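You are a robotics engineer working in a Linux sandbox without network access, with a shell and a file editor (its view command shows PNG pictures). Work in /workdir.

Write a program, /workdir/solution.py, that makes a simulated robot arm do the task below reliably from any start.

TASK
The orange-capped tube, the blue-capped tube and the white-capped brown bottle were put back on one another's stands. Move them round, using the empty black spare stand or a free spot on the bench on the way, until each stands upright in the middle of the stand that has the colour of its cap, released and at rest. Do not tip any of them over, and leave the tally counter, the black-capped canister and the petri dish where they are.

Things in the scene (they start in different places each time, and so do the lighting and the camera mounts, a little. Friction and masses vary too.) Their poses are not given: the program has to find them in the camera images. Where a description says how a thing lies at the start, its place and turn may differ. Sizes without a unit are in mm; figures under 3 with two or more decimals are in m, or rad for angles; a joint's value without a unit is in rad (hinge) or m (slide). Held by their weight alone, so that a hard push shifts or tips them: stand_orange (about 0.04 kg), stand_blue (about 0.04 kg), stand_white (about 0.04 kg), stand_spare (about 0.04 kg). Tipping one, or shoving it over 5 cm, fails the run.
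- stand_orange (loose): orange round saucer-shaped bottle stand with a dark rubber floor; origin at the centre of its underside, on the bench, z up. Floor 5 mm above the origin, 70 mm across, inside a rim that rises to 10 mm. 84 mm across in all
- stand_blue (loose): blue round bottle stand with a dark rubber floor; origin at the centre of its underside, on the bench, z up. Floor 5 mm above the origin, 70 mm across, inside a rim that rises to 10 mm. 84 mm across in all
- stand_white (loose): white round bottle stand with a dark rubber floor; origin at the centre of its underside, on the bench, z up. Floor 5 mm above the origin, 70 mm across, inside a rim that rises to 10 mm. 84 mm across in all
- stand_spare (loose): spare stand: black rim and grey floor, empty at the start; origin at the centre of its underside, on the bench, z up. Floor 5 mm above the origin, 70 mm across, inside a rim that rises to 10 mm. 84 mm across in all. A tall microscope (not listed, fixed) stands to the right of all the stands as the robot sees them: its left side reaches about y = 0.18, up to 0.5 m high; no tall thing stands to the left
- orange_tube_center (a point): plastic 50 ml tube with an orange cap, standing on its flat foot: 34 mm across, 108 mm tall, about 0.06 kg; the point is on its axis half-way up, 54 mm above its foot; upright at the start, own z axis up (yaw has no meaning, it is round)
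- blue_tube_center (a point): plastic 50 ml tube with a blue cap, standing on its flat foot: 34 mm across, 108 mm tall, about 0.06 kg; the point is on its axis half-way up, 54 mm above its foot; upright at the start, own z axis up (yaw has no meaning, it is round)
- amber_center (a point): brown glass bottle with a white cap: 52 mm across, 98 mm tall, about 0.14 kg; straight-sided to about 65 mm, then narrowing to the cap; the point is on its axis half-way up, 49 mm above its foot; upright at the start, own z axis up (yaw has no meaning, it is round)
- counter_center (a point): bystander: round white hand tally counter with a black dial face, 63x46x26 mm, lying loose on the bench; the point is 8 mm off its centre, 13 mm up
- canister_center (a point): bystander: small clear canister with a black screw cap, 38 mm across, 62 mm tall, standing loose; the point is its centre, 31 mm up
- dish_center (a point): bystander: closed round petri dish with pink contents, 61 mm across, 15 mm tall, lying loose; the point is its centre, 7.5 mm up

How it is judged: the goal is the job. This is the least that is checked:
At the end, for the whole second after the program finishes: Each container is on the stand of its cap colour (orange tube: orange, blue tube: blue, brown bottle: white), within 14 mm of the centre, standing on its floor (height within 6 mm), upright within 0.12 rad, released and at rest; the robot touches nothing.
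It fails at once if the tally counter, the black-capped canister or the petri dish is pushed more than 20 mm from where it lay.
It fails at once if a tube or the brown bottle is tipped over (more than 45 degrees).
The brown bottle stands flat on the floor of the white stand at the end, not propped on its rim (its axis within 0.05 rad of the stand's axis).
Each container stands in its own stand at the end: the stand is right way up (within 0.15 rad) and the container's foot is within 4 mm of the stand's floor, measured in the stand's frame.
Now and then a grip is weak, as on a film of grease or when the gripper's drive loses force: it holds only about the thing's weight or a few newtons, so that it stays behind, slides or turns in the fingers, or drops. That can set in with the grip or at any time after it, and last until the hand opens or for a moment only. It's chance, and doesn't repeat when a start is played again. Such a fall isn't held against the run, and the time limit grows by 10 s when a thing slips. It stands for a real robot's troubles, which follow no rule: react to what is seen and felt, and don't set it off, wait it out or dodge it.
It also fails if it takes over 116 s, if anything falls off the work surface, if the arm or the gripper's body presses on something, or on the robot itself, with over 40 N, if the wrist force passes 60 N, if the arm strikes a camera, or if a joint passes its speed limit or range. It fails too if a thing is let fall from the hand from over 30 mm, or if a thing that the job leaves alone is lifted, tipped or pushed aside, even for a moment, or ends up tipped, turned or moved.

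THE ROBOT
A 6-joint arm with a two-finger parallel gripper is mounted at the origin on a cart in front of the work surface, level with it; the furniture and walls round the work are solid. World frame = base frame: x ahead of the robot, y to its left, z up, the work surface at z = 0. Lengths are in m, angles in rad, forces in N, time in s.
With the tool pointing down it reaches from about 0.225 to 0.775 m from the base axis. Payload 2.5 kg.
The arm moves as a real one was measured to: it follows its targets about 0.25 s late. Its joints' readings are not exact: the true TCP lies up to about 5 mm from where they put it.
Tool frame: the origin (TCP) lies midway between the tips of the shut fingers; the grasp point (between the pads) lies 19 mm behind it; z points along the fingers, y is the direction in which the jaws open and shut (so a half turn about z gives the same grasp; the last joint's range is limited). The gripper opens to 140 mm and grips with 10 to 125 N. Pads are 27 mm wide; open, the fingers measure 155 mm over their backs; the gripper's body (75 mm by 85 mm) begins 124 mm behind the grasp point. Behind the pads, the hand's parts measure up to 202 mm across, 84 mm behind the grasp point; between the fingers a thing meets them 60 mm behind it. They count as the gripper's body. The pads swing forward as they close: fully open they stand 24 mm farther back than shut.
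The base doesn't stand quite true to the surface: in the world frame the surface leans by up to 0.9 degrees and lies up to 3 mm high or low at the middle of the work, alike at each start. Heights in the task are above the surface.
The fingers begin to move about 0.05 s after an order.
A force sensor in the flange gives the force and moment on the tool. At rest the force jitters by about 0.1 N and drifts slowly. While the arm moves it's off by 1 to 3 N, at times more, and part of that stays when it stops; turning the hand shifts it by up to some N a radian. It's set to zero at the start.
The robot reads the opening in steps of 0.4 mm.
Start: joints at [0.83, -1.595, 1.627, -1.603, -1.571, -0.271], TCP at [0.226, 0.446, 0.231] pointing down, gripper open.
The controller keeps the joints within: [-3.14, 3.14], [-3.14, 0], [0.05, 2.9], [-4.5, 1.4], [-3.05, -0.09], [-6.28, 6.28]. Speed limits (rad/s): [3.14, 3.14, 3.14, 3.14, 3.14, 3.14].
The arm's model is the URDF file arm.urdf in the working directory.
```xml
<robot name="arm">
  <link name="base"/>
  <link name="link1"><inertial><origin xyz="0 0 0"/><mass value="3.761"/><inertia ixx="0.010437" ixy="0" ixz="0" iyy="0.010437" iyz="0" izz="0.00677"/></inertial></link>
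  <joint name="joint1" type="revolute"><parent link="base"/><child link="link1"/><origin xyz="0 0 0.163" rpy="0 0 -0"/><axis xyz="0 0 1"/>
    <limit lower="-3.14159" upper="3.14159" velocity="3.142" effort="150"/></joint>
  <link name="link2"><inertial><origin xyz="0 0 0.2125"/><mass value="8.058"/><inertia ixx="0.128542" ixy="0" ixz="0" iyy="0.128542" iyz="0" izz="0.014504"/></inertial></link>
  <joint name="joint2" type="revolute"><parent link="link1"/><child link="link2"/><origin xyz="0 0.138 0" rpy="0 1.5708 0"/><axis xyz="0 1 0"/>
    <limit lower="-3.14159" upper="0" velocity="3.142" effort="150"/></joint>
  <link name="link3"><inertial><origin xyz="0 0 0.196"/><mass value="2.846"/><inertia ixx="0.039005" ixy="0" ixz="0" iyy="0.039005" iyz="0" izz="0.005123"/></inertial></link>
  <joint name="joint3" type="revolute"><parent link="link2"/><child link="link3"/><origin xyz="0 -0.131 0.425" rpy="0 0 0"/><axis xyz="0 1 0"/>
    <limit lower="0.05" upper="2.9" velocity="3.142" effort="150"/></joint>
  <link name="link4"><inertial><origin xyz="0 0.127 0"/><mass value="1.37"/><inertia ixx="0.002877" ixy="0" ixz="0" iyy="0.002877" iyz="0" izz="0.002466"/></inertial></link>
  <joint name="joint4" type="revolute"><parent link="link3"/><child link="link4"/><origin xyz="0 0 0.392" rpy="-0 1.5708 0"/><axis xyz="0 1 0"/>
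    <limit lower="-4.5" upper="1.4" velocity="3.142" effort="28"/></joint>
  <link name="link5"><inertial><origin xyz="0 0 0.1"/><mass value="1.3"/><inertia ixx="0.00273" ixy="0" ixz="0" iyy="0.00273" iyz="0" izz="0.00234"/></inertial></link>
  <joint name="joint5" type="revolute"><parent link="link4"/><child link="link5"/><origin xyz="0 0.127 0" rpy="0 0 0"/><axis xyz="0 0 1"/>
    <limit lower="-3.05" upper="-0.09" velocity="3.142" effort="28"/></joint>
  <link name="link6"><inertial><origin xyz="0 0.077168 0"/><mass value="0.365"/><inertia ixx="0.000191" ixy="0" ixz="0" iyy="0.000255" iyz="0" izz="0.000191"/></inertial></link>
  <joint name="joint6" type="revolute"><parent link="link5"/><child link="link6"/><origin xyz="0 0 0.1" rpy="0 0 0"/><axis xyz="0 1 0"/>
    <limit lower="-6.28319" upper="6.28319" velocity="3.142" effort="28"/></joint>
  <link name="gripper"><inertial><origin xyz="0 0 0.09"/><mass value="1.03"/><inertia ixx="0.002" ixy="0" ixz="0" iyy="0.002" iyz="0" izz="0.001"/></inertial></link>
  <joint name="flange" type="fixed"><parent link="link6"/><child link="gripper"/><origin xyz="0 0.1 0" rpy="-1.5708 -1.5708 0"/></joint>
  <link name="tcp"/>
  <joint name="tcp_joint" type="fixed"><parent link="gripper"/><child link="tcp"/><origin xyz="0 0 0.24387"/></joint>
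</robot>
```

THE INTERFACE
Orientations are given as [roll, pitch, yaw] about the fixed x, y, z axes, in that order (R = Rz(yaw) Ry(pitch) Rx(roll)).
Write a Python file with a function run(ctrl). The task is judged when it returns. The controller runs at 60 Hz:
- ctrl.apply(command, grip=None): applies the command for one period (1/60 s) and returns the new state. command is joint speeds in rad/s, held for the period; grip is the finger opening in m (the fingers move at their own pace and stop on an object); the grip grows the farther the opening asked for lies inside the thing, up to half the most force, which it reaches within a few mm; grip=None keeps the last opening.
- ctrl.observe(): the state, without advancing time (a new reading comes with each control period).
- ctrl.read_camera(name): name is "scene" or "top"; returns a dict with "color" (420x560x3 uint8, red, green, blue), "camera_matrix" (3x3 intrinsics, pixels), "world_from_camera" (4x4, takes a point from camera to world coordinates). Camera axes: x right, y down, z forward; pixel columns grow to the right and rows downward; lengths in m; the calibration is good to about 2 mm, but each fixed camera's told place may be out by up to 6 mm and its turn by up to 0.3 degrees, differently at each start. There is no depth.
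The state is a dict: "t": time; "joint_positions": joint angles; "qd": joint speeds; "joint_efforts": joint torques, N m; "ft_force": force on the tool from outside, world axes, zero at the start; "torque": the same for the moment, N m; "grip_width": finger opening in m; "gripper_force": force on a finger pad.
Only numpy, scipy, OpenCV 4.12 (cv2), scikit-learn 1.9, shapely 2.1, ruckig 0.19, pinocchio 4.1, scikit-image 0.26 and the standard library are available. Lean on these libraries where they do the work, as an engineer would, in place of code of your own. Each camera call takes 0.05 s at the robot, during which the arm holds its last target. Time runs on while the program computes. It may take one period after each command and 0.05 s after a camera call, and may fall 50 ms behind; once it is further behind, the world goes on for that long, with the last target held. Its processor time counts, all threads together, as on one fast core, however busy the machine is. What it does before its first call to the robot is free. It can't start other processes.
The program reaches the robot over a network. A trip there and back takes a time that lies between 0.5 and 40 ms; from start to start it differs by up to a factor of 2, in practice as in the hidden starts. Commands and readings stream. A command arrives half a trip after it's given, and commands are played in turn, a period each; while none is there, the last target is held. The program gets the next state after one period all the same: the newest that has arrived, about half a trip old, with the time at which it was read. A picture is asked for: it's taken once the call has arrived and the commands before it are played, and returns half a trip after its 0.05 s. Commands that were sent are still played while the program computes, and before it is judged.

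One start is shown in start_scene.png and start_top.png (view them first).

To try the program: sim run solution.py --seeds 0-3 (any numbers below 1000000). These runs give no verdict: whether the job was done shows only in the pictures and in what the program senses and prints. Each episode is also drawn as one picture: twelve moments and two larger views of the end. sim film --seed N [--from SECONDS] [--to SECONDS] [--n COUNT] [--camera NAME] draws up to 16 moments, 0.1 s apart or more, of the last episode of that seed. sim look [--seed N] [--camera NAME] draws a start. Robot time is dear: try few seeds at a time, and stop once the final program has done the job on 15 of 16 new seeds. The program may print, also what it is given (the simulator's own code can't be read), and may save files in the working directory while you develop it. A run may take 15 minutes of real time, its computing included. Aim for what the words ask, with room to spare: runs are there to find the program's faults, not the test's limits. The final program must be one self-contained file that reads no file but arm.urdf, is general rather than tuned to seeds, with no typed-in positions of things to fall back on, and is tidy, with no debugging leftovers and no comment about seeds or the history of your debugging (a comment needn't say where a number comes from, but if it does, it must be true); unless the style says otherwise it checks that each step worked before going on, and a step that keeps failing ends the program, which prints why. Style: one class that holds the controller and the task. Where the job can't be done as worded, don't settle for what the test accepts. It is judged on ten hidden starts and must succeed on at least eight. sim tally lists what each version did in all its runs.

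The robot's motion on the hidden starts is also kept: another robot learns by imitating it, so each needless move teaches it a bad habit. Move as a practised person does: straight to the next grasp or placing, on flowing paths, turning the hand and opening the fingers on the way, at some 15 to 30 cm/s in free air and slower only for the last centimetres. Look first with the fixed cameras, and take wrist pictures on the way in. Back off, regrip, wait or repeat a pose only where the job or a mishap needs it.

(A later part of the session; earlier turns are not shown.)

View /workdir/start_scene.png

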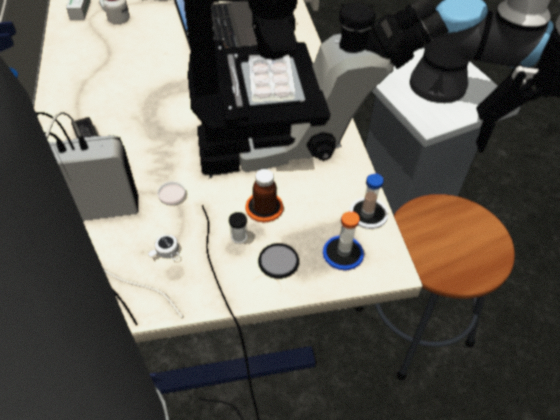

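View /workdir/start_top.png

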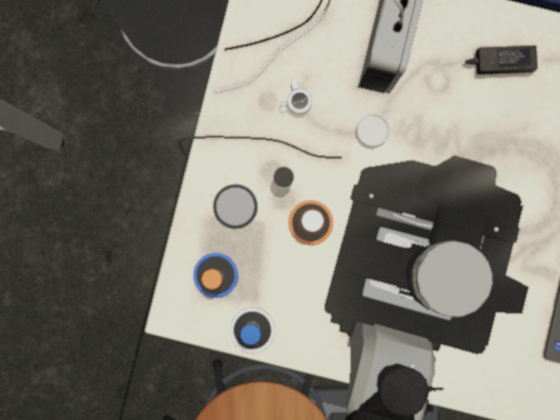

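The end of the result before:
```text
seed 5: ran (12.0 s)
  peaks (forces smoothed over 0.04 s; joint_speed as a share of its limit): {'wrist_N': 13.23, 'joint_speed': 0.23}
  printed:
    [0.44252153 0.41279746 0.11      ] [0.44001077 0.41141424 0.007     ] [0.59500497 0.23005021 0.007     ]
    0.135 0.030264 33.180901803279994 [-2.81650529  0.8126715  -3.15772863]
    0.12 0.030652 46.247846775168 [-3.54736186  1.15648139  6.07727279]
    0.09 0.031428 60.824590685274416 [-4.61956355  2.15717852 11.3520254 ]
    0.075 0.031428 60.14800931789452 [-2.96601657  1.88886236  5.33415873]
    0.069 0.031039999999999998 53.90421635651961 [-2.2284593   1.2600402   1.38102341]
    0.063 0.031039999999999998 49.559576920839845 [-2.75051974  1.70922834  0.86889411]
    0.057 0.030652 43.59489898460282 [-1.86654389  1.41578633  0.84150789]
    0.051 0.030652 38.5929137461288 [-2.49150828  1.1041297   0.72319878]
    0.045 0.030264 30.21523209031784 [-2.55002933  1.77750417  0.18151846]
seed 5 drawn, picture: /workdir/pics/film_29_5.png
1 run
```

```bash
cd /workdir; cat > solution.py <<'E'
"""Put two tubes and a bottle on the stands that match their caps.

The top camera finds the stands and caps, and sights a fingertip on the way to each grasp to tie the
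arm to the picture. The hand keeps one attitude, leaning away from the microscope so that the forearm
clears it. Containers are carried low, watched for slip, and set down by touch.
"""
import os

import cv2
import numpy as np
import pinocchio as pin
from shapely import MultiPoint, contains_xy

DT = 1 / 60
UP = np.array([0.0, 0.0, 1.0])

# Things: sizes in m. Containers and stands are both named after their colour.
TUBE = dict(height=0.108, radius=0.017, cap_radius=0.0172, grip_width=0.0323)
BOTTLE = dict(height=0.098, radius=0.026, cap_radius=0.0188, grip_width=0.052)
CONTAINERS = {"orange": TUBE, "blue": TUBE, "white": BOTTLE}
CAP_DEPTH = 0.012
FLOOR_HEIGHT, FLOOR_RADIUS, STAND_RADIUS = 0.005, 0.034, 0.042
CANISTER_HEIGHT, CANISTER_RADIUS = 0.062, 0.019
SEARCH_X, SEARCH_Y = (0.25, 0.85), (0.10, 0.60)
CENTRED = 0.007

# Hand.
LEAN, LEAN_BEARING = np.radians(30), np.radians(105)
GRASP_BEHIND_TCP = 0.019
GRASP_HEIGHT = 0.053
OPENING = 0.082
GRIP_FORCE, GRIP_STIFFNESS = 20.0, 14e3

# Motion.
PEAK_SPEED, PEAK_ACCELERATION, PEAK_TURN_RATE = 0.32, 1.3, 1.2
JOINT_SPEED_CAP = 1.5
LEAD = 0.125
CARRY_LIFTS = (0.037, 0.075, 0.13)
CREEP_SPEED, CREEP_ZONE, TOUCH_FORCE = 0.012, 0.006, 3.5
EXPOSURE = 0.05


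def project(shot, points):
    pose, k = shot["world_from_camera"], shot["camera_matrix"]
    local = (np.asarray(points) - pose[:3, 3]) @ pose[:3, :3]
    return local[..., :2] / local[..., 2:] * np.diag(k)[:2] + k[:2, 2]


def back_project(shot, pixel, z):
    pose = shot["world_from_camera"]
    ray = pose[:3, :3] @ np.linalg.solve(shot["camera_matrix"], [*pixel, 1.0])
    return pose[:3, 3] + ray * (z - pose[2, 3]) / ray[2]


def sample(image, pixels):
    grid = pixels.astype(np.float32).reshape(-1, pixels.shape[-2], 2)
    values = cv2.remap(image, grid, None, cv2.INTER_LINEAR, borderMode=cv2.BORDER_REPLICATE)
    return values.reshape(pixels.shape[:-1] + image.shape[2:])


def ring(radius, z=0.0, count=48):
    angle = np.linspace(0, 2 * np.pi, count, endpoint=False)
    return np.c_[radius * np.cos(angle), radius * np.sin(angle), np.full(count, z)]


def ring_colour(shot, centre, radius):
    return np.median(sample(shot["image"], project(shot, centre + ring(radius))), axis=0)


def edge_field(image):
    """Edge direction as a doubled-angle vector, of length near 1 on strong edges and 0 on flat areas."""
    gx, gy = cv2.Sobel(image, -1, 1, 0, scale=1 / 8), cv2.Sobel(image, -1, 0, 1, scale=1 / 8)
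    xx, yy, xy = (np.einsum("ijk,ijk->ij", a, b) for a, b in ((gx, gx), (gy, gy), (gx, gy)))
    return (xx - yy) / (xx + yy + 150), 2 * xy / (xx + yy + 150)


def find_circles(shot, radius, z, least_score):
    """Centres of level circles of one radius at height z, the most complete first."""
    cell = 0.002
    x, y = np.meshgrid(np.arange(*SEARCH_X, cell), np.arange(*SEARCH_Y, cell))
    grid = np.dstack([x, y, np.full_like(x, z)])
    cos2, sin2 = edge_field(sample(shot["image"], project(shot, grid)))
    cells = radius / cell
    dx, dy = np.meshgrid(*[np.arange(-int(cells) - 3, int(cells) + 4)] * 2)
    weight = np.exp(-(np.hypot(dx, dy) - cells) ** 2)
    kernel = weight / weight.sum() * np.exp(2j * np.arctan2(dy, dx))
    score = cv2.filter2D(cos2, -1, kernel.real.copy()) + cv2.filter2D(sin2, -1, kernel.imag.copy())
    centres = []
    while score.max() > least_score:
        column, row = cv2.minMaxLoc(score)[3]
        centres.append(grid[row, column])
        cv2.circle(score, (column, row), int(cells), -1, -1)
    return centres


def outline(shot, points, count=48):
    """Evenly spaced pixels round the silhouette of a convex shape, and their outward normals."""
    hull = cv2.convexHull(project(shot, points).astype(np.float32))[:, 0]
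    hull = np.vstack([hull, hull[:1]])
    length = np.r_[0, np.cumsum(np.linalg.norm(np.diff(hull, axis=0), axis=1))]
    at = np.linspace(0, length[-1], count, endpoint=False)
    pixels = np.c_[np.interp(at, length, hull[:, 0]), np.interp(at, length, hull[:, 1])]
    tangent = np.roll(pixels, -1, axis=0) - np.roll(pixels, 1, axis=0)
    return pixels, tangent[:, ::-1] * [1, -1] / np.linalg.norm(tangent, axis=1, keepdims=True)


def refine(shot, shape, centre):
    """Slide a shape sideways onto the nearest edges, ignoring the parts of it that are hidden."""
    across = np.linspace(-2.5, 2.5, 21)
    for _ in range(2):
        pixels, normals = outline(shot, centre + shape)
        profile = sample(shot["image"], pixels[:, None] + normals[:, None] * across[:, None])
        step = np.linalg.norm(profile[:, 4:] - profile[:, :-4], axis=2)
        peak = np.maximum(step - 0.7 * step.max(axis=1, keepdims=True), 1e-9)
        offset = peak @ across[2:-2] / peak.sum(axis=1)
        design, weight = np.c_[normals, np.ones(len(normals))], np.ones(len(normals))
        for _ in range(6):
            fit = np.linalg.lstsq(design * weight[:, None], offset * weight, rcond=None)[0]
            weight = 1 / (1 + ((offset - design @ fit) / 0.45) ** 2)
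        centre = back_project(shot, project(shot, centre) + fit[:2], centre[2])
    return centre


def ease(t):
    t = np.clip(t, 0, 1)
    return t ** 3 * (10 - 15 * t + 6 * t * t)


def stroke_time(vector):
    """Duration of a minimum-jerk stroke within the speed and acceleration limits."""
    distance = np.linalg.norm(vector)
    return max(1.875 * distance / PEAK_SPEED, np.sqrt(5.77 * distance / PEAK_ACCELERATION), DT)


def arch(start, rise, fall, goal, overlap, bow=0.0, least_time=0.0):
    """Three overlapping strokes: up, across (bowed sideways) and down.

    Returns one point per period, and the progress of each stroke at that point.
    """
    across = goal - fall - start - rise
    side = np.cross(UP, across) / (np.linalg.norm(across[:2]) + 1e-9)
    spans = np.array([stroke_time(rise), max(stroke_time(across + 2 * bow * side), least_time), stroke_time(fall)])
    across_at = spans[0] * (1 - overlap)
    starts = np.array([0, across_at, max(across_at + spans[1] - overlap * spans[2], spans[0])])
    t = np.arange(DT, (starts + spans).max() + DT, DT)
    progress = ease((t[:, None] - starts) / spans)
    swing = 4 * progress[:, 1:2] * (1 - progress[:, 1:2])
    return start + progress @ [rise, across, fall] + swing * bow * side, progress


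class StandSorter:
    """Holds the controller and the task. Hand positions are those of the grasp point."""

    def __init__(self, ctrl):
        self.ctrl = ctrl
        beside = os.path.join(os.path.dirname(os.path.abspath(__file__)), "arm.urdf")
        self.model = pin.buildModelFromUrdf(beside if os.path.exists(beside) else "arm.urdf")
        self.data = self.model.createData()
        self.tcp = self.model.getFrameId("tcp")
        self.attitude = pin.rpy.rpyToMatrix(0, np.pi + LEAN, LEAN_BEARING) @ np.diag([-1.0, -1.0, 1.0])

        self.state = ctrl.observe()
        self.reference = np.array(self.state["joint_positions"])
        self.target = self.reference.copy()
        self.home = self.pose(self.reference)
        self.bias = np.zeros(3)  # where the top camera sees the hand, less where the joints put it
        self.stands = {}  # floor centres
        self.feet = {}  # foot centres of the containers
        self.bystanders = []

    # ---------------------------------------------------------------- arm

    def pose(self, joints):
        pin.framesForwardKinematics(self.model, self.data, joints)
        frame = self.data.oMf[self.tcp]
        return frame.translation - GRASP_BEHIND_TCP * frame.rotation[:, 2], frame.rotation.copy()

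    def solve(self, position, rotation):
        joints = self.reference.copy()
        for _ in range(10):
            at, turned = self.pose(joints)
            error = np.r_[position - at + GRASP_BEHIND_TCP * (rotation - turned)[:, 2], pin.log3(rotation @ turned.T)]
            if np.abs(error).max() < 1e-6:
                return joints
            jacobian = pin.computeFrameJacobian(self.model, self.data, joints, self.tcp, pin.LOCAL_WORLD_ALIGNED)
            joints += np.linalg.solve(jacobian, error)
        raise RuntimeError(f"the arm cannot reach {position.round(3)}")

    def aim(self):
        return self.pose(self.reference)[0]

    def hand(self):
        return self.pose(np.array(self.state["joint_positions"]))[0]

    def step(self, position=None, rotation=None, grip=None):
        """One period. The target runs ahead of the reference to cancel half of the arm's lag."""
        joints = self.reference
        if position is not None:
            joints = self.solve(position, self.attitude if rotation is None else rotation)
        speeds = (joints + LEAD * (joints - self.reference) / DT - self.target) / DT
        speeds /= max(1.0, np.abs(speeds).max() / JOINT_SPEED_CAP)
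        self.reference, self.target = joints, self.target + speeds * DT
        self.state = self.ctrl.apply(speeds, grip)

    def hold(self, seconds, grip=None):
        for _ in range(round(seconds / DT)):
            self.step(grip=grip)

    # ------------------------------------------------------------- seeing

    def look(self, camera):
        """A picture, with the pose that the hand had when it was taken."""
        before = self.state
        shot = dict(self.ctrl.read_camera(camera))
        self.state = self.ctrl.observe()
        span = max(self.state["t"] - before["t"], EXPOSURE)
        share = 1 - EXPOSURE / span
        joints = (1 - share) * np.array(before["joint_positions"]) + share * np.array(self.state["joint_positions"])
        shot["hand"] = self.pose(joints)
        shot["image"] = shot["color"].astype(np.float32)
        return shot

    def survey(self):
        top = self.look("top")
        self.find_stands(top)
        self.find_containers(top)

    def find_stands(self, top):
        centres = find_circles(top, 0.0365, FLOOR_HEIGHT + 0.002, 0.55)[:4]
        if len(centres) < 4:
            raise RuntimeError("cannot see all four stands")
        rims = [ring_colour(top, centre, 0.039) for centre in centres]
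        left = list(range(4))
        for name, likeness, edge in (("blue", (-1, 0, 1), STAND_RADIUS), ("orange", (1, 0, -1), FLOOR_RADIUS),
                                     ("white", (1, 1, 1), FLOOR_RADIUS), ("spare", (0, 0, 0), STAND_RADIUS)):
            best = max(left, key=lambda i: rims[i] @ likeness)
            left.remove(best)
            self.stands[name] = np.r_[refine(top, ring(edge), centres[best])[:2], FLOOR_HEIGHT]

    def find_containers(self, top):
        self.feet, self.bystanders = {}, []
        for centre in find_circles(top, 0.018, 0.11, 0.55):
            red, green, blue = inside = ring_colour(top, centre, 0.011)
            warmth = (red - blue) / (red + blue)
            if abs(warmth) > 0.17:
                name = "orange" if warmth > 0 else "blue"
            elif inside.mean() > 1.7 * ring_colour(top, centre, 0.023).mean():
                name = "white"
            else:
                self.bystanders.append(back_project(top, project(top, centre), CANISTER_HEIGHT))
                continue
            if name not in self.feet:
                size = CONTAINERS[name]
                base = FLOOR_HEIGHT if self.stand_under(centre) else 0.0
                cap = back_project(top, project(top, centre), base + size["height"])
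                self.feet[name] = np.r_[refine(top, ring(size["cap_radius"]), cap)[:2], base]

    def sight_finger(self):
        """Update the hand's bias along the jaws from the far fingertip, a dark bar in the top picture."""
        top = self.look("top")
        position, rotation = top["hand"]
        jaw = rotation[:, 1] * np.sign(rotation[0, 1])
        inner = self.state["grip_width"] / 2
        corners = np.array([position + x * rotation[:, 0] + y * jaw + z * rotation[:, 2]
                            for x in (-0.0135, 0.0135) for y in (inner, inner + 0.0075) for z in (-0.022, 0.012)])
        pixels, normals = outline(top, corners)
        origin = project(top, position)
        along = project(top, position + 0.001 * rotation[:, 2]) - origin
        front = normals @ along > -0.5 * np.linalg.norm(along)
        pixels, normals = pixels[front], normals[front]
        x, y = np.meshgrid(*[np.arange(-0.016, 0.0161, 0.0005)] * 2)
        offsets = np.c_[x.ravel(), y.ravel(), np.zeros(x.size)]
        moved = pixels + (project(top, position + offsets) - origin)[:, None]
        grey = np.log(cv2.cvtColor(top["image"], cv2.COLOR_RGB2GRAY) + 5)
        inside, outside = sample(grey, moved - 1.2 * normals), sample(grey, moved + 1.5 * normals)
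        score = (outside - 1.5 * inside).mean(axis=1)
        best = score.argmax()
        top["finger"] = (offsets[best], offsets[best] @ jaw, np.percentile((outside - inside)[best], [20, 50]))
        if np.median((outside - inside)[best]) > 0.2:
            self.bias = (offsets[best] @ jaw) * jaw * [1, 1, 0]

    # ----------------------------------------------------------- planning

    def stand_under(self, point):
        for name, centre in self.stands.items():
            if np.linalg.norm((point - centre)[:2]) < STAND_RADIUS:
                return name
        return None

    def is_home(self, name):
        return np.linalg.norm((self.feet[name] - self.stands[name])[:2]) < CENTRED

    def next_move(self):
        """The container to move next and the stand it goes to, or None when all are home."""
        waiting = [name for name in CONTAINERS if not self.is_home(name)]
        occupant = {self.stand_under(foot): name for name, foot in self.feet.items()}
        for name in waiting:
            if occupant.get(name, name) == name:
                return name, name
        if not waiting:
            return None

        def detour(name):
            foot, spare = self.feet[name], self.stands["spare"]
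            legs = ((self.aim(), foot), (foot, spare), (spare, self.stands[name]))
            return sum(np.linalg.norm((a - b)[:2]) for a, b in legs)

        return min((name for name in waiting if CONTAINERS[name] is TUBE), key=detour), "spare"

    def clearance(self, path, opening, held=None):
        """Least gap along a path between the tall things and the hand with what it holds."""
        half = opening / 2
        profile = ((0.02, half), (0.02, half + 0.008), (0.0, half + 0.008), (-0.02, half), (-0.03, half + 0.03),
                   (-0.06, half + 0.045), (-0.09, half + 0.045))
        points = [(x, side * y, z) for z, y in profile for side in (-1, 1) for x in (-0.014, 0.014)]
        points = np.array(points) @ self.attitude.T
        if held:
            points = np.vstack([points, ring(CONTAINERS[held]["radius"], -GRASP_HEIGHT, 12)])
        things = [(*foot[:2], foot[2] + CONTAINERS[name]["height"], CONTAINERS[name]["radius"])
                  for name, foot in self.feet.items() if name != held]
        things = np.array(things + [(*centre, CANISTER_RADIUS) for centre in self.bystanders])
        swept = (path[::3, None] + points + self.bias).reshape(-1, 1, 3)
        beside = np.hypot(swept[..., 0] - things[:, 0], swept[..., 1] - things[:, 1]) - things[:, 3]
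        return np.maximum(beside, swept[..., 2] - things[:, 2]).min()

    def first_clear(self, routes, margin, opening, held=None):
        """The first route that keeps the margin, or as much of it as its two ends allow."""
        for path, progress in routes:
            ends = min(self.clearance(end, opening, held) for end in (path[:1], path[-1:]))
            if self.clearance(path, opening, held) >= min(margin, ends - 0.003):
                return path, progress
        raise RuntimeError("found no clear path")

    def plan_reach(self, goal):
        start, rotation = self.pose(self.reference)
        back = -self.attitude[:, 2] / np.cos(LEAN)
        turn_time = 1.875 * np.linalg.norm(pin.log3(self.attitude @ rotation.T)) / PEAK_TURN_RATE
        routes = (arch(start, back * max(level - start[2], 0), -back * (level - goal[2]), goal, overlap, 0, turn_time)
                  for level in (0.16, 0.19) for overlap in (0.7, 0.55, 0.4, 0.2))
        return self.first_clear(routes, 0.013, OPENING)

    def plan_carry(self, name, goal):
        """Low and straight if the way is free, else round the obstacle, else over it."""
        start = self.aim()
        area = MultiPoint([p[:2] for p in (start, goal, *self.stands.values())]).convex_hull.buffer(0.025)
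        lifts = CARRY_LIFTS if self.bystanders else CARRY_LIFTS[1:]
        options = sorted(((lift, bow) for lift in lifts for bow in np.arange(-3, 4) * 0.025),
                         key=lambda option: 1.5 * option[0] + abs(option[1]))
        routes = (arch(start, lift * UP, (CREEP_ZONE - lift) * UP, goal + CREEP_ZONE * UP, overlap, bow)
                  for lift, bow in options for overlap in ((0.55,) if lift < lifts[-1] else (0.55, 0.3)))
        routes = (route for route in routes if contains_xy(area, route[0][::6, :2]).all())
        return self.first_clear(routes, 0.015, CONTAINERS[name]["grip_width"], name)

    # ------------------------------------------------------------- moving

    def reach(self, name):
        """Bring the open hand round a container, sighting the finger on the way in."""
        bias = self.bias
        path, progress = self.plan_reach(self.feet[name] + GRASP_HEIGHT * UP - bias)
        rotation = self.pose(self.reference)[1]
        turn = pin.log3(self.attitude @ rotation.T)
        sight = np.argmax(progress[:, 2] > 0.25)
        for i in range(len(path)):
            self.step(path[i], pin.exp3(turn * progress[i, 1]) @ rotation, OPENING)
            if i == sight:
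                self.sight_finger()
                path[i:] -= np.outer(ease(np.linspace(0, 1.2, len(path) - i)), self.bias - bias)

    def grasp(self, name):
        width = CONTAINERS[name]["grip_width"]
        order = width - GRIP_FORCE / GRIP_STIFFNESS
        gap = self.state["grip_width"] - order
        while gap > 0:
            gap = max(gap - DT * (0.04 + 8 * gap), 0)
            self.step(grip=order + gap)
        self.hold(0.1)
        self.look("top")
        self.look("scene")

    def carry(self, name, stand):
        goal = self.stands[stand] + GRASP_HEIGHT * UP - self.bias
        path, progress = self.plan_carry(name, goal)
        checks = (np.argmax(progress[:, 0] > 0.95), np.argmax(progress[:, 2] > 0))
        blend = 12
        for i, point in enumerate(path):
            creep = max(i - len(path) + blend, 0) ** 2 / (2 * blend) * CREEP_SPEED * DT
            self.step(point - creep * UP)
            if i in checks:
                self.look("scene")
        self.touch_down(goal[2] - 0.008)
        self.feet[name] = self.stands[stand].copy()

    def touch_down(self, lowest):
        point, loads = self.aim(), [self.state["ft_force"][2]]
        while point[2] > lowest:
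            point = point - CREEP_SPEED * DT * UP
            self.step(point)
            if self.state["ft_force"][2] > np.median(loads) + TOUCH_FORCE:
                point[2] = self.hand()[2]
                self.reference = self.solve(point, self.attitude)
                break
            loads.append(self.state["ft_force"][2])
        self.hold(0.07)

    def release(self):
        self.hold(0.15, OPENING)

    def withdraw(self):
        start = self.aim()
        back = -self.attitude[:, 2] / np.cos(LEAN) * (0.17 - start[2])
        for share in ease(np.arange(DT, stroke_time(back) + DT, DT) / stroke_time(back)):
            self.step(start + share * back)
        self.hold(0.2)

    def run(self):
        self.survey()
        self.look("scene")
        while move := self.next_move():
            name, stand = move
            self.reach(name)
            self.grasp(name)
            self.carry(name, stand)
            self.release()
        self.withdraw()


def run(ctrl):
    StandSorter(ctrl).run()
E
cat > dbg_tail.py <<'E'

# ---- development logging (not part of the solution)
import pickle as _pk, time as _tm
def run(ctrl):
    L=dict(steps=[],pics=[],ev=[]);ph=['start']
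    class S(StandSorter):
        def step(s,position=None,rotation=None,grip=None):
            StandSorter.step(s,position,rotation,grip);L['steps'].append((ph[-1],s.reference,grip,s.state))
        def look(s,c):
            sh=StandSorter.look(s,c);L['pics'].append((ph[-1],c,s.state,sh,{k:v.copy() for k,v in s.feet.items()},dict(s.stands),s.bias.copy()));return sh
    def wrap(n):
        f=getattr(StandSorter,n)
        def g(s,*a,**k):
            ph.append(n+':'+','.join(x for x in a if isinstance(x,str)));L['ev'].append((s.state['t'],ph[-1],s.hand()))
            try:
                r=f(s,*a,**k);L['ev'].append((s.state['t'],'/'+n+' '+repr(r)[:60],s.hand()));return r
            finally: ph.pop()
        setattr(S,n,g)
    for n in 'survey reach grasp carry touch_down release withdraw'.split()+globals().get('EXTRA',[]):
        if hasattr(StandSorter,n):wrap(n)
    s=S(ctrl)
    try:
        s.run()
    except Exception as e:
        import traceback;traceback.print_exc();print('ERR',e)
    L['tend']=s.state['t'];L['stands']=s.stands
    if globals().get('HOME',1):
        ph.append('audit');q0=s.reference.copy();a=s.aim()
        p0,R0=s.pose(q0);w=pin.log3(s.home[1]@R0.T)
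        for t in np.linspace(0,1,110):s.step(p0+ease(t)*(s.home[0]-p0)+UP*ease(t*3)*(1-ease(t))*.06,pin.exp3(w*ease(t))@R0)
        s.hold(.2);top=s.look('top');s.look('scene');old=dict(s.stands)
        try:
            s.find_stands(top);s.find_containers(top)
            print('AUDIT t=%.1f'%L['tend'],{n:((s.feet[n]-s.stands[n])[:2]*1e3).round(1).tolist() for n in s.feet},'stands moved',[round(float(np.linalg.norm(old[n]-s.stands[n]))*1e3,1) for n in old])
        except Exception as e:print('AUDIT failed',e)
    for p in L['pics']:p[3].pop('image',None)
    k=int(L['pics'][0][3]['color'].sum());_pk.dump(L,open('/workdir/logs/k%d.pkl'%k,'wb'));print('KEY',k)
E
cat > go.sh <<'E'
#!/bin/bash
cd /workdir; mkdir -p logs; cat solution.py dbg_tail.py $2 > dbg.py
sim run dbg.py --seeds $1 | tee last.log | grep -v -e KEY -e printed: -e 'drawn,' | sed 's/peaks (.*): //'
python - <<'P'
import re,os
for b in re.split(r'(?m)^(?=seed \d+:)',open('last.log').read()):
    m=re.match(r'seed (\d+):.*KEY (\d+)',b,re.S)
    if m: os.rename(f'logs/k{m[2]}.pkl',f'logs/s{m[1]}.pkl')
P
E
chmod +x go.sh
cat > off.py <<'E'
import pickle,numpy as np,time,solution as S,kin
np.set_printoptions(precision=3,suppress=True,linewidth=200)
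class C:
    def __init__(s,d):s.d=d
    def observe(s):return dict(t=0,joint_positions=kin.Q0,grip_width=.14)
    def read_camera(s,n):return s.d[n][0]
for k in range(24):
    s=S.StandSorter(C(pickle.load(open(f'data/s{k}.pkl','rb'))));t=time.process_time();s.survey();t=time.process_time()-t
    if k==0:print(s.attitude,kin.hand(np.radians(105),np.radians(30)))
    o=[];tp=0
    print(k,'%.2f'%t,{n:(s.stand_under(f),((f-s.stands[s.stand_under(f)])[:2]*1e3).round(1).tolist()) for n,f in s.feet.items()},len(s.bystanders))
    while m:=s.next_move():
        g=s.feet[m[0]]+S.GRASP_HEIGHT*S.UP;t=time.process_time();p,_=s.plan_reach(g);tp=max(tp,time.process_time()-t);s.reference=kin.ik(g,s.attitude,s.reference);c=s.clearance(p,S.OPENING)
        g=s.stands[m[1]]+S.GRASP_HEIGHT*S.UP;t=time.process_time();p2,_=s.plan_carry(m[0],g);tp=max(tp,time.process_time()-t);s.reference=kin.ik(g,s.attitude,s.reference);s.feet[m[0]]=s.stands[m[1]]
        o.append('%s %.1fs c%.3f z%.2f|%.1fs z%.2f'%(m[0],len(p)/60,c,p[:,2].max(),len(p2)/60,p2[:,2].max()))
    print('    ',o,'%.3f'%tp)
E
OMP_NUM_THREADS=1 python off.py
```

```text
[[-0.224  0.966  0.129]
 [ 0.837  0.259 -0.483]
 [-0.5   -0.    -0.866]] [[-0.224  0.966  0.129]
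 [ 0.837  0.259 -0.483]
 [-0.5    0.    -0.866]]
0 0.04 {'white': ('orange', [-4.5, -4.0]), 'orange': ('blue', [-0.2, -2.1]), 'blue': ('white', [-1.6, -2.4])} 1
     ['orange 1.8s c0.023 z0.25|1.1s z0.10', 'blue 1.5s c0.014 z0.16|1.3s z0.09', 'white 1.6s c0.015 z0.16|1.1s z0.09', 'orange 1.5s c0.013 z0.16|1.9s z0.13'] 0.002
1 0.03 {'white': ('orange', [0.9, 0.7]), 'blue': ('white', [-0.0, 3.0]), 'orange': ('blue', [-3.4, -0.9])} 2
     ['orange 1.6s c0.023 z0.25|1.1s z0.09', 'blue 1.5s c0.017 z0.16|1.6s z0.09', 'white 1.5s c0.015 z0.16|1.2s z0.10', 'orange 1.5s c0.014 z0.16|1.6s z0.09'] 0.001
2 0.03 {'white': ('orange', [0.6, -2.0]), 'blue': ('white', [-0.3, -5.0]), 'orange': ('blue', [-0.7, 3.5])} 3
     ['orange 1.6s c0.023 z0.25|1.1s z0.09', 'blue 1.7s c0.014 z0.16|1.1s z0.09', 'white 1.9s c0.015 z0.16|1.3s z0.09', 'orange 1.9s c0.015 z0.16|2.0s z0.13'] 0.002
3 0.03 {'white': ('orange', [-1.3, 1.6]), 'orange': ('blue', [-3.0, -0.1]), 'blue': ('white', [-1.5, -2.0])} 2
Traceback (most recent call last):
  File "/workdir/off.py", line 13, in <module>
    g=s.feet[m[0]]+S.GRASP_HEIGHT*S.UP;t=time.process_time();p,_=s.plan_reach(g);tp=max(tp,time.process_time()-t);s.reference=kin.ik(g,s.attitude,s.reference);c=s.clearance(p,S.OPENING)
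                                                                 ~~~~~~~~~~~~^^^
  File "/workdir/solution.py", line 340, in plan_reach
    return self.first_clear(routes, 0.013, OPENING)
           ~~~~~~~~~~~~~~~~^^^^^^^^^^^^^^^^^^^^^^^^
  File "/workdir/solution.py", line 332, in first_clear
    raise RuntimeError("found no clear path")
RuntimeError: found no clear path
```

```bash
cd /workdir; sed -i 's/p,_=s.plan_reach(g)/print(m,s.aim(),g,s.bystanders) if k==3 else 0;p,_=s.plan_reach(g)/' off.py; OMP_NUM_THREADS=1 python off.py 2>&1 | sed -n 10,16p
```

```text
2 0.03 {'white': ('orange', [0.6, -2.0]), 'blue': ('white', [-0.3, -5.0]), 'orange': ('blue', [-0.7, 3.5])} 3
     ['orange 1.6s c0.023 z0.25|1.1s z0.09', 'blue 1.7s c0.014 z0.16|1.1s z0.09', 'white 1.9s c0.015 z0.16|1.3s z0.09', 'orange 1.9s c0.015 z0.16|2.0s z0.13'] 0.002
3 0.03 {'white': ('orange', [-1.3, 1.6]), 'orange': ('blue', [-3.0, -0.1]), 'blue': ('white', [-1.5, -2.0])} 2
('orange', 'spare') [0.226 0.446 0.25 ] [0.453 0.399 0.058] [array([0.647, 0.236, 0.062]), array([0.682, 0.314, 0.062])]
('blue', 'blue') [0.39  0.29  0.058] [0.577 0.397 0.058] [array([0.647, 0.236, 0.062]), array([0.682, 0.314, 0.062])]
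('white', 'white') [0.456 0.4   0.058] [0.492 0.251 0.058] [array([0.647, 0.236, 0.062]), array([0.682, 0.314, 0.062])]
Traceback (most recent call last):
```

```bash
cd /workdir; python - <<'E'
s=open('solution.py').read()
s=s.replace("""        profile = ((0.02, half), (0.02, half + 0.008), (0.0, half + 0.008), (-0.02, half), (-0.03, half + 0.03),
                   (-0.06, half + 0.045), (-0.09, half + 0.045))
""","""        profile = ((0.02, half), (0.02, half + 0.008), (-0.005, half + 0.008), (-0.03, half), (-0.03, half + 0.01),
                   (-0.058, half + 0.031), (-0.085, half + 0.031))
""")
s=s.replace('''        """The first route that keeps the margin, or as much of it as its two ends allow."""
        for path, progress in routes:
            ends = min(self.clearance(end, opening, held) for end in (path[:1], path[-1:]))
            if self.clearance(path, opening, held) >= min(margin, ends - 0.003):
                return path, progress
        raise RuntimeError("found no clear path")
''','''        """The first route that keeps the margin, or failing that the one that comes nearest to it."""
        best, best_gap = None, 0.0
        for route in routes:
            gap = self.clearance(route[0], opening, held)
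            if gap >= margin:
                return route
            if gap > best_gap + 0.002:
                best, best_gap = route, gap
        if best is None:
            raise RuntimeError("found no clear path")
        return best
''')
open('solution.py','w').write(s)
E
sed -i 's/print(m,s.aim(),g,s.bystanders) if k==3 else 0;//' off.py; OMP_NUM_THREADS=1 python off.py 2>&1
```

```text
[[-0.224  0.966  0.129]
 [ 0.837  0.259 -0.483]
 [-0.5   -0.    -0.866]] [[-0.224  0.966  0.129]
 [ 0.837  0.259 -0.483]
 [-0.5    0.    -0.866]]
0 0.04 {'white': ('orange', [-4.5, -4.0]), 'orange': ('blue', [-0.2, -2.1]), 'blue': ('white', [-1.6, -2.4])} 1
     ['orange 1.8s c0.023 z0.25|1.1s z0.10', 'blue 1.5s c0.014 z0.16|1.3s z0.09', 'white 1.6s c0.015 z0.16|1.1s z0.09', 'orange 1.5s c0.013 z0.16|1.9s z0.13'] 0.001
1 0.03 {'white': ('orange', [0.9, 0.7]), 'blue': ('white', [-0.0, 3.0]), 'orange': ('blue', [-3.4, -0.9])} 2
     ['orange 1.6s c0.023 z0.25|1.1s z0.09', 'blue 1.5s c0.017 z0.16|1.6s z0.09', 'white 1.5s c0.015 z0.16|1.2s z0.10', 'orange 1.5s c0.014 z0.16|1.6s z0.09'] 0.001
2 0.03 {'white': ('orange', [0.6, -2.0]), 'blue': ('white', [-0.3, -5.0]), 'orange': ('blue', [-0.7, 3.5])} 3
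     ['orange 1.6s c0.023 z0.25|1.1s z0.09', 'blue 1.7s c0.014 z0.16|1.1s z0.09', 'white 1.9s c0.015 z0.16|1.3s z0.09', 'orange 1.9s c0.015 z0.16|2.0s z0.13'] 0.002
3 0.03 {'white': ('orange', [-1.3, 1.6]), 'orange': ('blue', [-3.0, -0.1]), 'blue': ('white', [-1.5, -2.0])} 2
     ['orange 1.6s c0.023 z0.25|1.1s z0.09', 'blue 1.7s c0.017 z0.16|1.1s z0.09', 'white 1.4s c0.007 z0.16|1.4s z0.10', 'orange 1.9s c0.015 z0.16|1.1s z0.09'] 0.001
4 0.03 {'white': ('orange', [1.6, -3.9]), 'orange': ('blue', [1.1, 2.0]), 'blue': ('white', [0.8, -4.1])} 1
     ['orange 1.6s c0.023 z0.25|1.8s z0.09', 'blue 1.5s c0.023 z0.16|1.2s z0.09', 'white 1.4s c0.015 z0.16|1.4s z0.10', 'orange 1.6s c0.015 z0.16|1.2s z0.09'] 0.001
5 0.04 {'white': ('orange', [-1.9, 1.3]), 'blue': ('white', [2.6, 0.1]), 'orange': ('blue', [-0.4, 2.9])} 2
     ['orange 1.6s c0.023 z0.25|1.8s z0.09', 'blue 1.4s c0.008 z0.16|1.3s z0.09', 'white 1.5s c0.015 z0.16|1.4s z0.09', 'orange 1.4s c0.004 z0.16|1.4s z0.09'] 0.001
6 0.03 {'white': ('orange', [-0.4, 3.4]), 'orange': ('blue', [0.2, -3.0]), 'blue': ('white', [1.4, -0.6])} 2
     ['orange 2.5s c0.017 z0.25|1.6s z0.10', 'blue 1.6s c0.015 z0.16|1.2s z0.09', 'white 1.8s c0.015 z0.16|1.1s z0.09', 'orange 1.9s c0.015 z0.16|1.1s z0.09'] 0.001
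7 0.03 {'white': ('orange', [3.0, -1.3]), 'orange': ('blue', [-4.6, -1.5]), 'blue': ('white', [-3.7, -2.6])} 2
     ['blue 1.6s c0.014 z0.25|1.6s z0.09', 'white 1.4s c0.010 z0.16|1.1s z0.09', 'orange 1.5s c0.015 z0.16|1.4s z0.10', 'blue 1.4s c0.021 z0.16|1.2s z0.09'] 0.001
8 0.03 {'white': ('orange', [1.1, -1.7]), 'orange': ('blue', [1.3, -0.3]), 'blue': ('white', [-1.8, 0.2])} 2
     ['orange 2.1s c0.019 z0.25|1.1s z0.10', 'blue 1.6s c0.007 z0.16|1.1s z0.09', 'white 1.4s c0.015 z0.16|1.1s z0.10', 'orange 1.8s c0.015 z0.16|1.1s z0.09'] 0.002
9 0.03 {'white': ('orange', [-0.5, 1.2]), 'orange': ('blue', [0.8, -3.0]), 'blue': ('white', [-2.2, -6.0])} 2
     ['blue 2.2s c0.024 z0.25|1.1s z0.10', 'white 1.5s c0.015 z0.16|2.1s z0.19', 'orange 1.4s c0.015 z0.16|1.2s z0.10', 'blue 1.6s c0.018 z0.16|1.1s z0.09'] 0.004
10 0.04 {'white': ('orange', [1.7, -0.6]), 'orange': ('blue', [-2.6, -5.1]), 'blue': ('white', [3.0, 1.7])} 2
     ['orange 1.8s c0.023 z0.25|1.1s z0.10', 'blue 1.9s c0.020 z0.16|1.1s z0.10', 'white 1.4s c0.015 z0.16|1.2s z0.10', 'orange 1.9s c0.014 z0.16|1.4s z0.09'] 0.001
11 0.04 {'white': ('orange', [3.1, -2.2]), 'blue': ('white', [0.7, -0.7]), 'orange': ('blue', [-1.3, -2.4])} 2
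     ['orange 1.7s c0.014 z0.25|1.7s z0.09', 'blue 1.6s c0.022 z0.16|1.1s z0.09', 'white 1.4s c0.013 z0.16|1.3s z0.09', 'orange 1.4s c0.013 z0.16|1.1s z0.09'] 0.001
12 0.04 {'white': ('orange', [1.0, 2.4]), 'orange': ('blue', [-2.0, -1.2]), 'blue': ('white', [-2.8, 2.3])} 2
     ['blue 1.8s c0.023 z0.25|1.2s z0.10', 'white 2.0s c0.014 z0.16|2.1s z0.13', 'orange 1.4s c0.015 z0.16|1.1s z0.10', 'blue 2.0s c0.020 z0.16|1.4s z0.10'] 0.003
13 0.03 {'white': ('orange', [0.3, -0.7]), 'orange': ('blue', [2.6, -3.2]), 'blue': ('white', [2.3, -2.9])} 2
     ['orange 1.6s c0.023 z0.25|1.1s z0.09', 'blue 1.4s c0.010 z0.16|1.4s z0.10', 'white 1.5s c0.015 z0.16|1.1s z0.09', 'orange 1.8s c0.013 z0.19|1.4s z0.10'] 0.001
14 0.03 {'white': ('orange', [-1.2, -4.3]), 'orange': ('blue', [2.0, 3.1]), 'blue': ('white', [-1.5, -0.1])} 2
     ['orange 1.6s c0.023 z0.25|1.1s z0.09', 'blue 1.7s c0.017 z0.16|1.1s z0.09', 'white 1.4s c0.015 z0.16|1.1s z0.10', 'orange 1.9s c0.015 z0.16|1.2s z0.09'] 0.001
15 0.04 {'white': ('orange', [2.7, -0.6]), 'orange': ('blue', [-1.4, 1.1]), 'blue': ('white', [3.2, -2.9])} 2
     ['blue 1.9s c0.016 z0.25|1.1s z0.10', 'white 1.4s c0.015 z0.16|1.1s z0.09', 'orange 1.4s c0.015 z0.16|1.1s z0.09', 'blue 1.4s c0.019 z0.16|1.9s z0.19'] 0.003
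16 0.04 {'white': ('orange', [0.9, -2.8]), 'orange': ('blue', [2.0, 1.2]), 'blue': ('white', [0.8, -0.2])} 2
     ['blue 1.8s c0.023 z0.25|1.2s z0.10', 'white 1.9s c0.014 z0.16|1.1s z0.09', 'orange 1.5s c0.015 z0.16|1.1s z0.09', 'blue 1.9s c0.013 z0.16|1.3s z0.09'] 0.001
17 0.04 {'white': ('orange', [-2.2, -1.8]), 'orange': ('blue', [-1.5, -5.1]), 'blue': ('white', [-1.3, -1.3])} 2
     ['orange 1.9s c0.008 z0.25|1.1s z0.10', 'blue 1.6s c0.015 z0.16|1.1s z0.09', 'white 1.4s c0.005 z0.16|2.0s z0.19', 'orange 1.9s c0.015 z0.16|1.3s z0.09'] 0.003
18 0.04 {'white': ('orange', [-1.6, 1.9]), 'orange': ('blue', [1.2, -1.2]), 'blue': ('white', [-0.7, -0.8])} 2
     ['blue 2.1s c0.018 z0.25|1.1s z0.10', 'white 1.9s c0.014 z0.16|1.2s z0.09', 'orange 1.4s c0.015 z0.16|1.7s z0.13', 'blue 1.9s c0.020 z0.16|1.7s z0.10'] 0.001
19 0.04 {'white': ('orange', [1.7, -4.1]), 'blue': ('white', [2.2, -0.6]), 'orange': ('blue', [-0.7, 3.8])} 2
     ['orange 1.6s c0.022 z0.25|1.6s z0.09', 'blue 1.4s c0.018 z0.16|1.1s z0.09', 'white 1.4s c0.015 z0.16|1.6s z0.09', 'orange 1.4s c0.013 z0.16|1.5s z0.09'] 0.001
20 0.04 {'white': ('orange', [-0.1, -2.1]), 'orange': ('blue', [1.3, 2.5]), 'blue': ('white', [-2.8, -0.5])} 2
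     ['blue 1.6s c0.023 z0.25|1.1s z0.09', 'white 1.9s c0.015 z0.16|1.1s z0.09', 'orange 1.7s c0.015 z0.16|1.1s z0.10', 'blue 1.6s c0.008 z0.16|1.4s z0.09'] 0.002
21 0.04 {'white': ('orange', [-2.2, -2.4]), 'orange': ('blue', [-3.9, -2.1]), 'blue': ('white', [2.7, -3.8])} 2
     ['blue 1.7s c0.014 z0.25|1.4s z0.10', 'white 1.4s c0.012 z0.16|1.1s z0.10', 'orange 1.7s c0.014 z0.16|1.1s z0.09', 'blue 1.4s c0.018 z0.16|1.2s z0.10'] 0.001
22 0.04 {'white': ('orange', [1.4, 1.6]), 'orange': ('blue', [-3.3, -3.0]), 'blue': ('white', [3.0, 0.4])} 2
     ['blue 1.6s c0.023 z0.25|1.2s z0.09', 'white 1.4s c0.014 z0.16|1.5s z0.09', 'orange 1.4s c0.015 z0.16|1.2s z0.09', 'blue 1.5s c0.016 z0.16|1.6s z0.09'] 0.001
23 0.03 {'white': ('orange', [-3.4, -0.6]), 'orange': ('blue', [1.5, -1.2]), 'blue': ('white', [2.4, 0.5])} 2
     ['orange 1.7s c0.023 z0.25|1.7s z0.10', 'blue 1.7s c0.018 z0.16|1.1s z0.09', 'white 1.4s c0.015 z0.16|1.3s z0.10', 'orange 1.7s c0.008 z0.16|1.1s z0.09'] 0.002
```

```bash
cd /workdir; python - <<'E'
s=open('solution.py').read()
s=s.replace('''        back = -self.attitude[:, 2] / np.cos(LEAN)
        turn_time''','''        slanted = UP - 0.6 * self.attitude[:, 2] * [1, 1, 0]
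        turn_time''')
s=s.replace('''        routes = (arch(start, back * max(level - start[2], 0), -back * (level - goal[2]), goal, overlap, 0, turn_time)
                  for level in (0.16, 0.19) for overlap in (0.7, 0.55, 0.4, 0.2))
''','''        routes = (arch(start, out * max(level - start[2], 0), into * (goal[2] - level), goal, overlap, 0, turn_time)
                  for level, overlap in ((0.16, 0.7), (0.16, 0.55), (0.175, 0.55), (0.175, 0.35))
                  for out in (UP, slanted) for into in (slanted, UP))
''')
open('solution.py','w').write(s)
E
OMP_NUM_THREADS=1 python off.py 2>&1 | grep -o ' c[-0-9.]*' | sort | uniq -c | head -5; ./go.sh 0-3
```

```text
      1  c0.004
      1  c0.007
      1  c0.008
      1  c0.009
      2  c0.010
seed 0: ran (22.23 s, 0.07 s of it while the program computed)
  {'wrist_N': 11.96, 'joint_speed': 0.32}
    AUDIT t=18.7 {'white': [-1.3, -0.4], 'orange': [0.7, 0.6], 'blue': [-4.4, -0.8]} stands moved [0.2, 2.7, 0.4, 0.1]
seed 1: ran (22.06 s, 0.07 s of it while the program computed)
  {'wrist_N': 7.1, 'joint_speed': 0.34}
    AUDIT t=18.6 {'white': [-64.7, 47.2], 'orange': [-61.3, 8.8], 'blue': [-0.9, -0.5]} stands moved [0.1, 61.1, 0.7, 0.0]
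seed 2: ran (22.67 s, 0.07 s of it while the program computed)
  {'wrist_N': 13.11, 'joint_speed': 0.36}
    AUDIT t=19.2 {'white': [-2.5, -0.0], 'orange': [0.5, 0.1], 'blue': [-1.6, 0.4]} stands moved [0.4, 3.2, 0.6, 0.1]
seed 3: ran (21.22 s, 0.06 s of it while the program computed)
  {'wrist_N': 13.89, 'joint_speed': 0.36}
    AUDIT t=17.7 {'white': [-2.0, 0.3], 'orange': [1.7, 0.8], 'blue': [-0.5, -0.4]} stands moved [0.4, 2.7, 0.2, 0.0]
4 run
```

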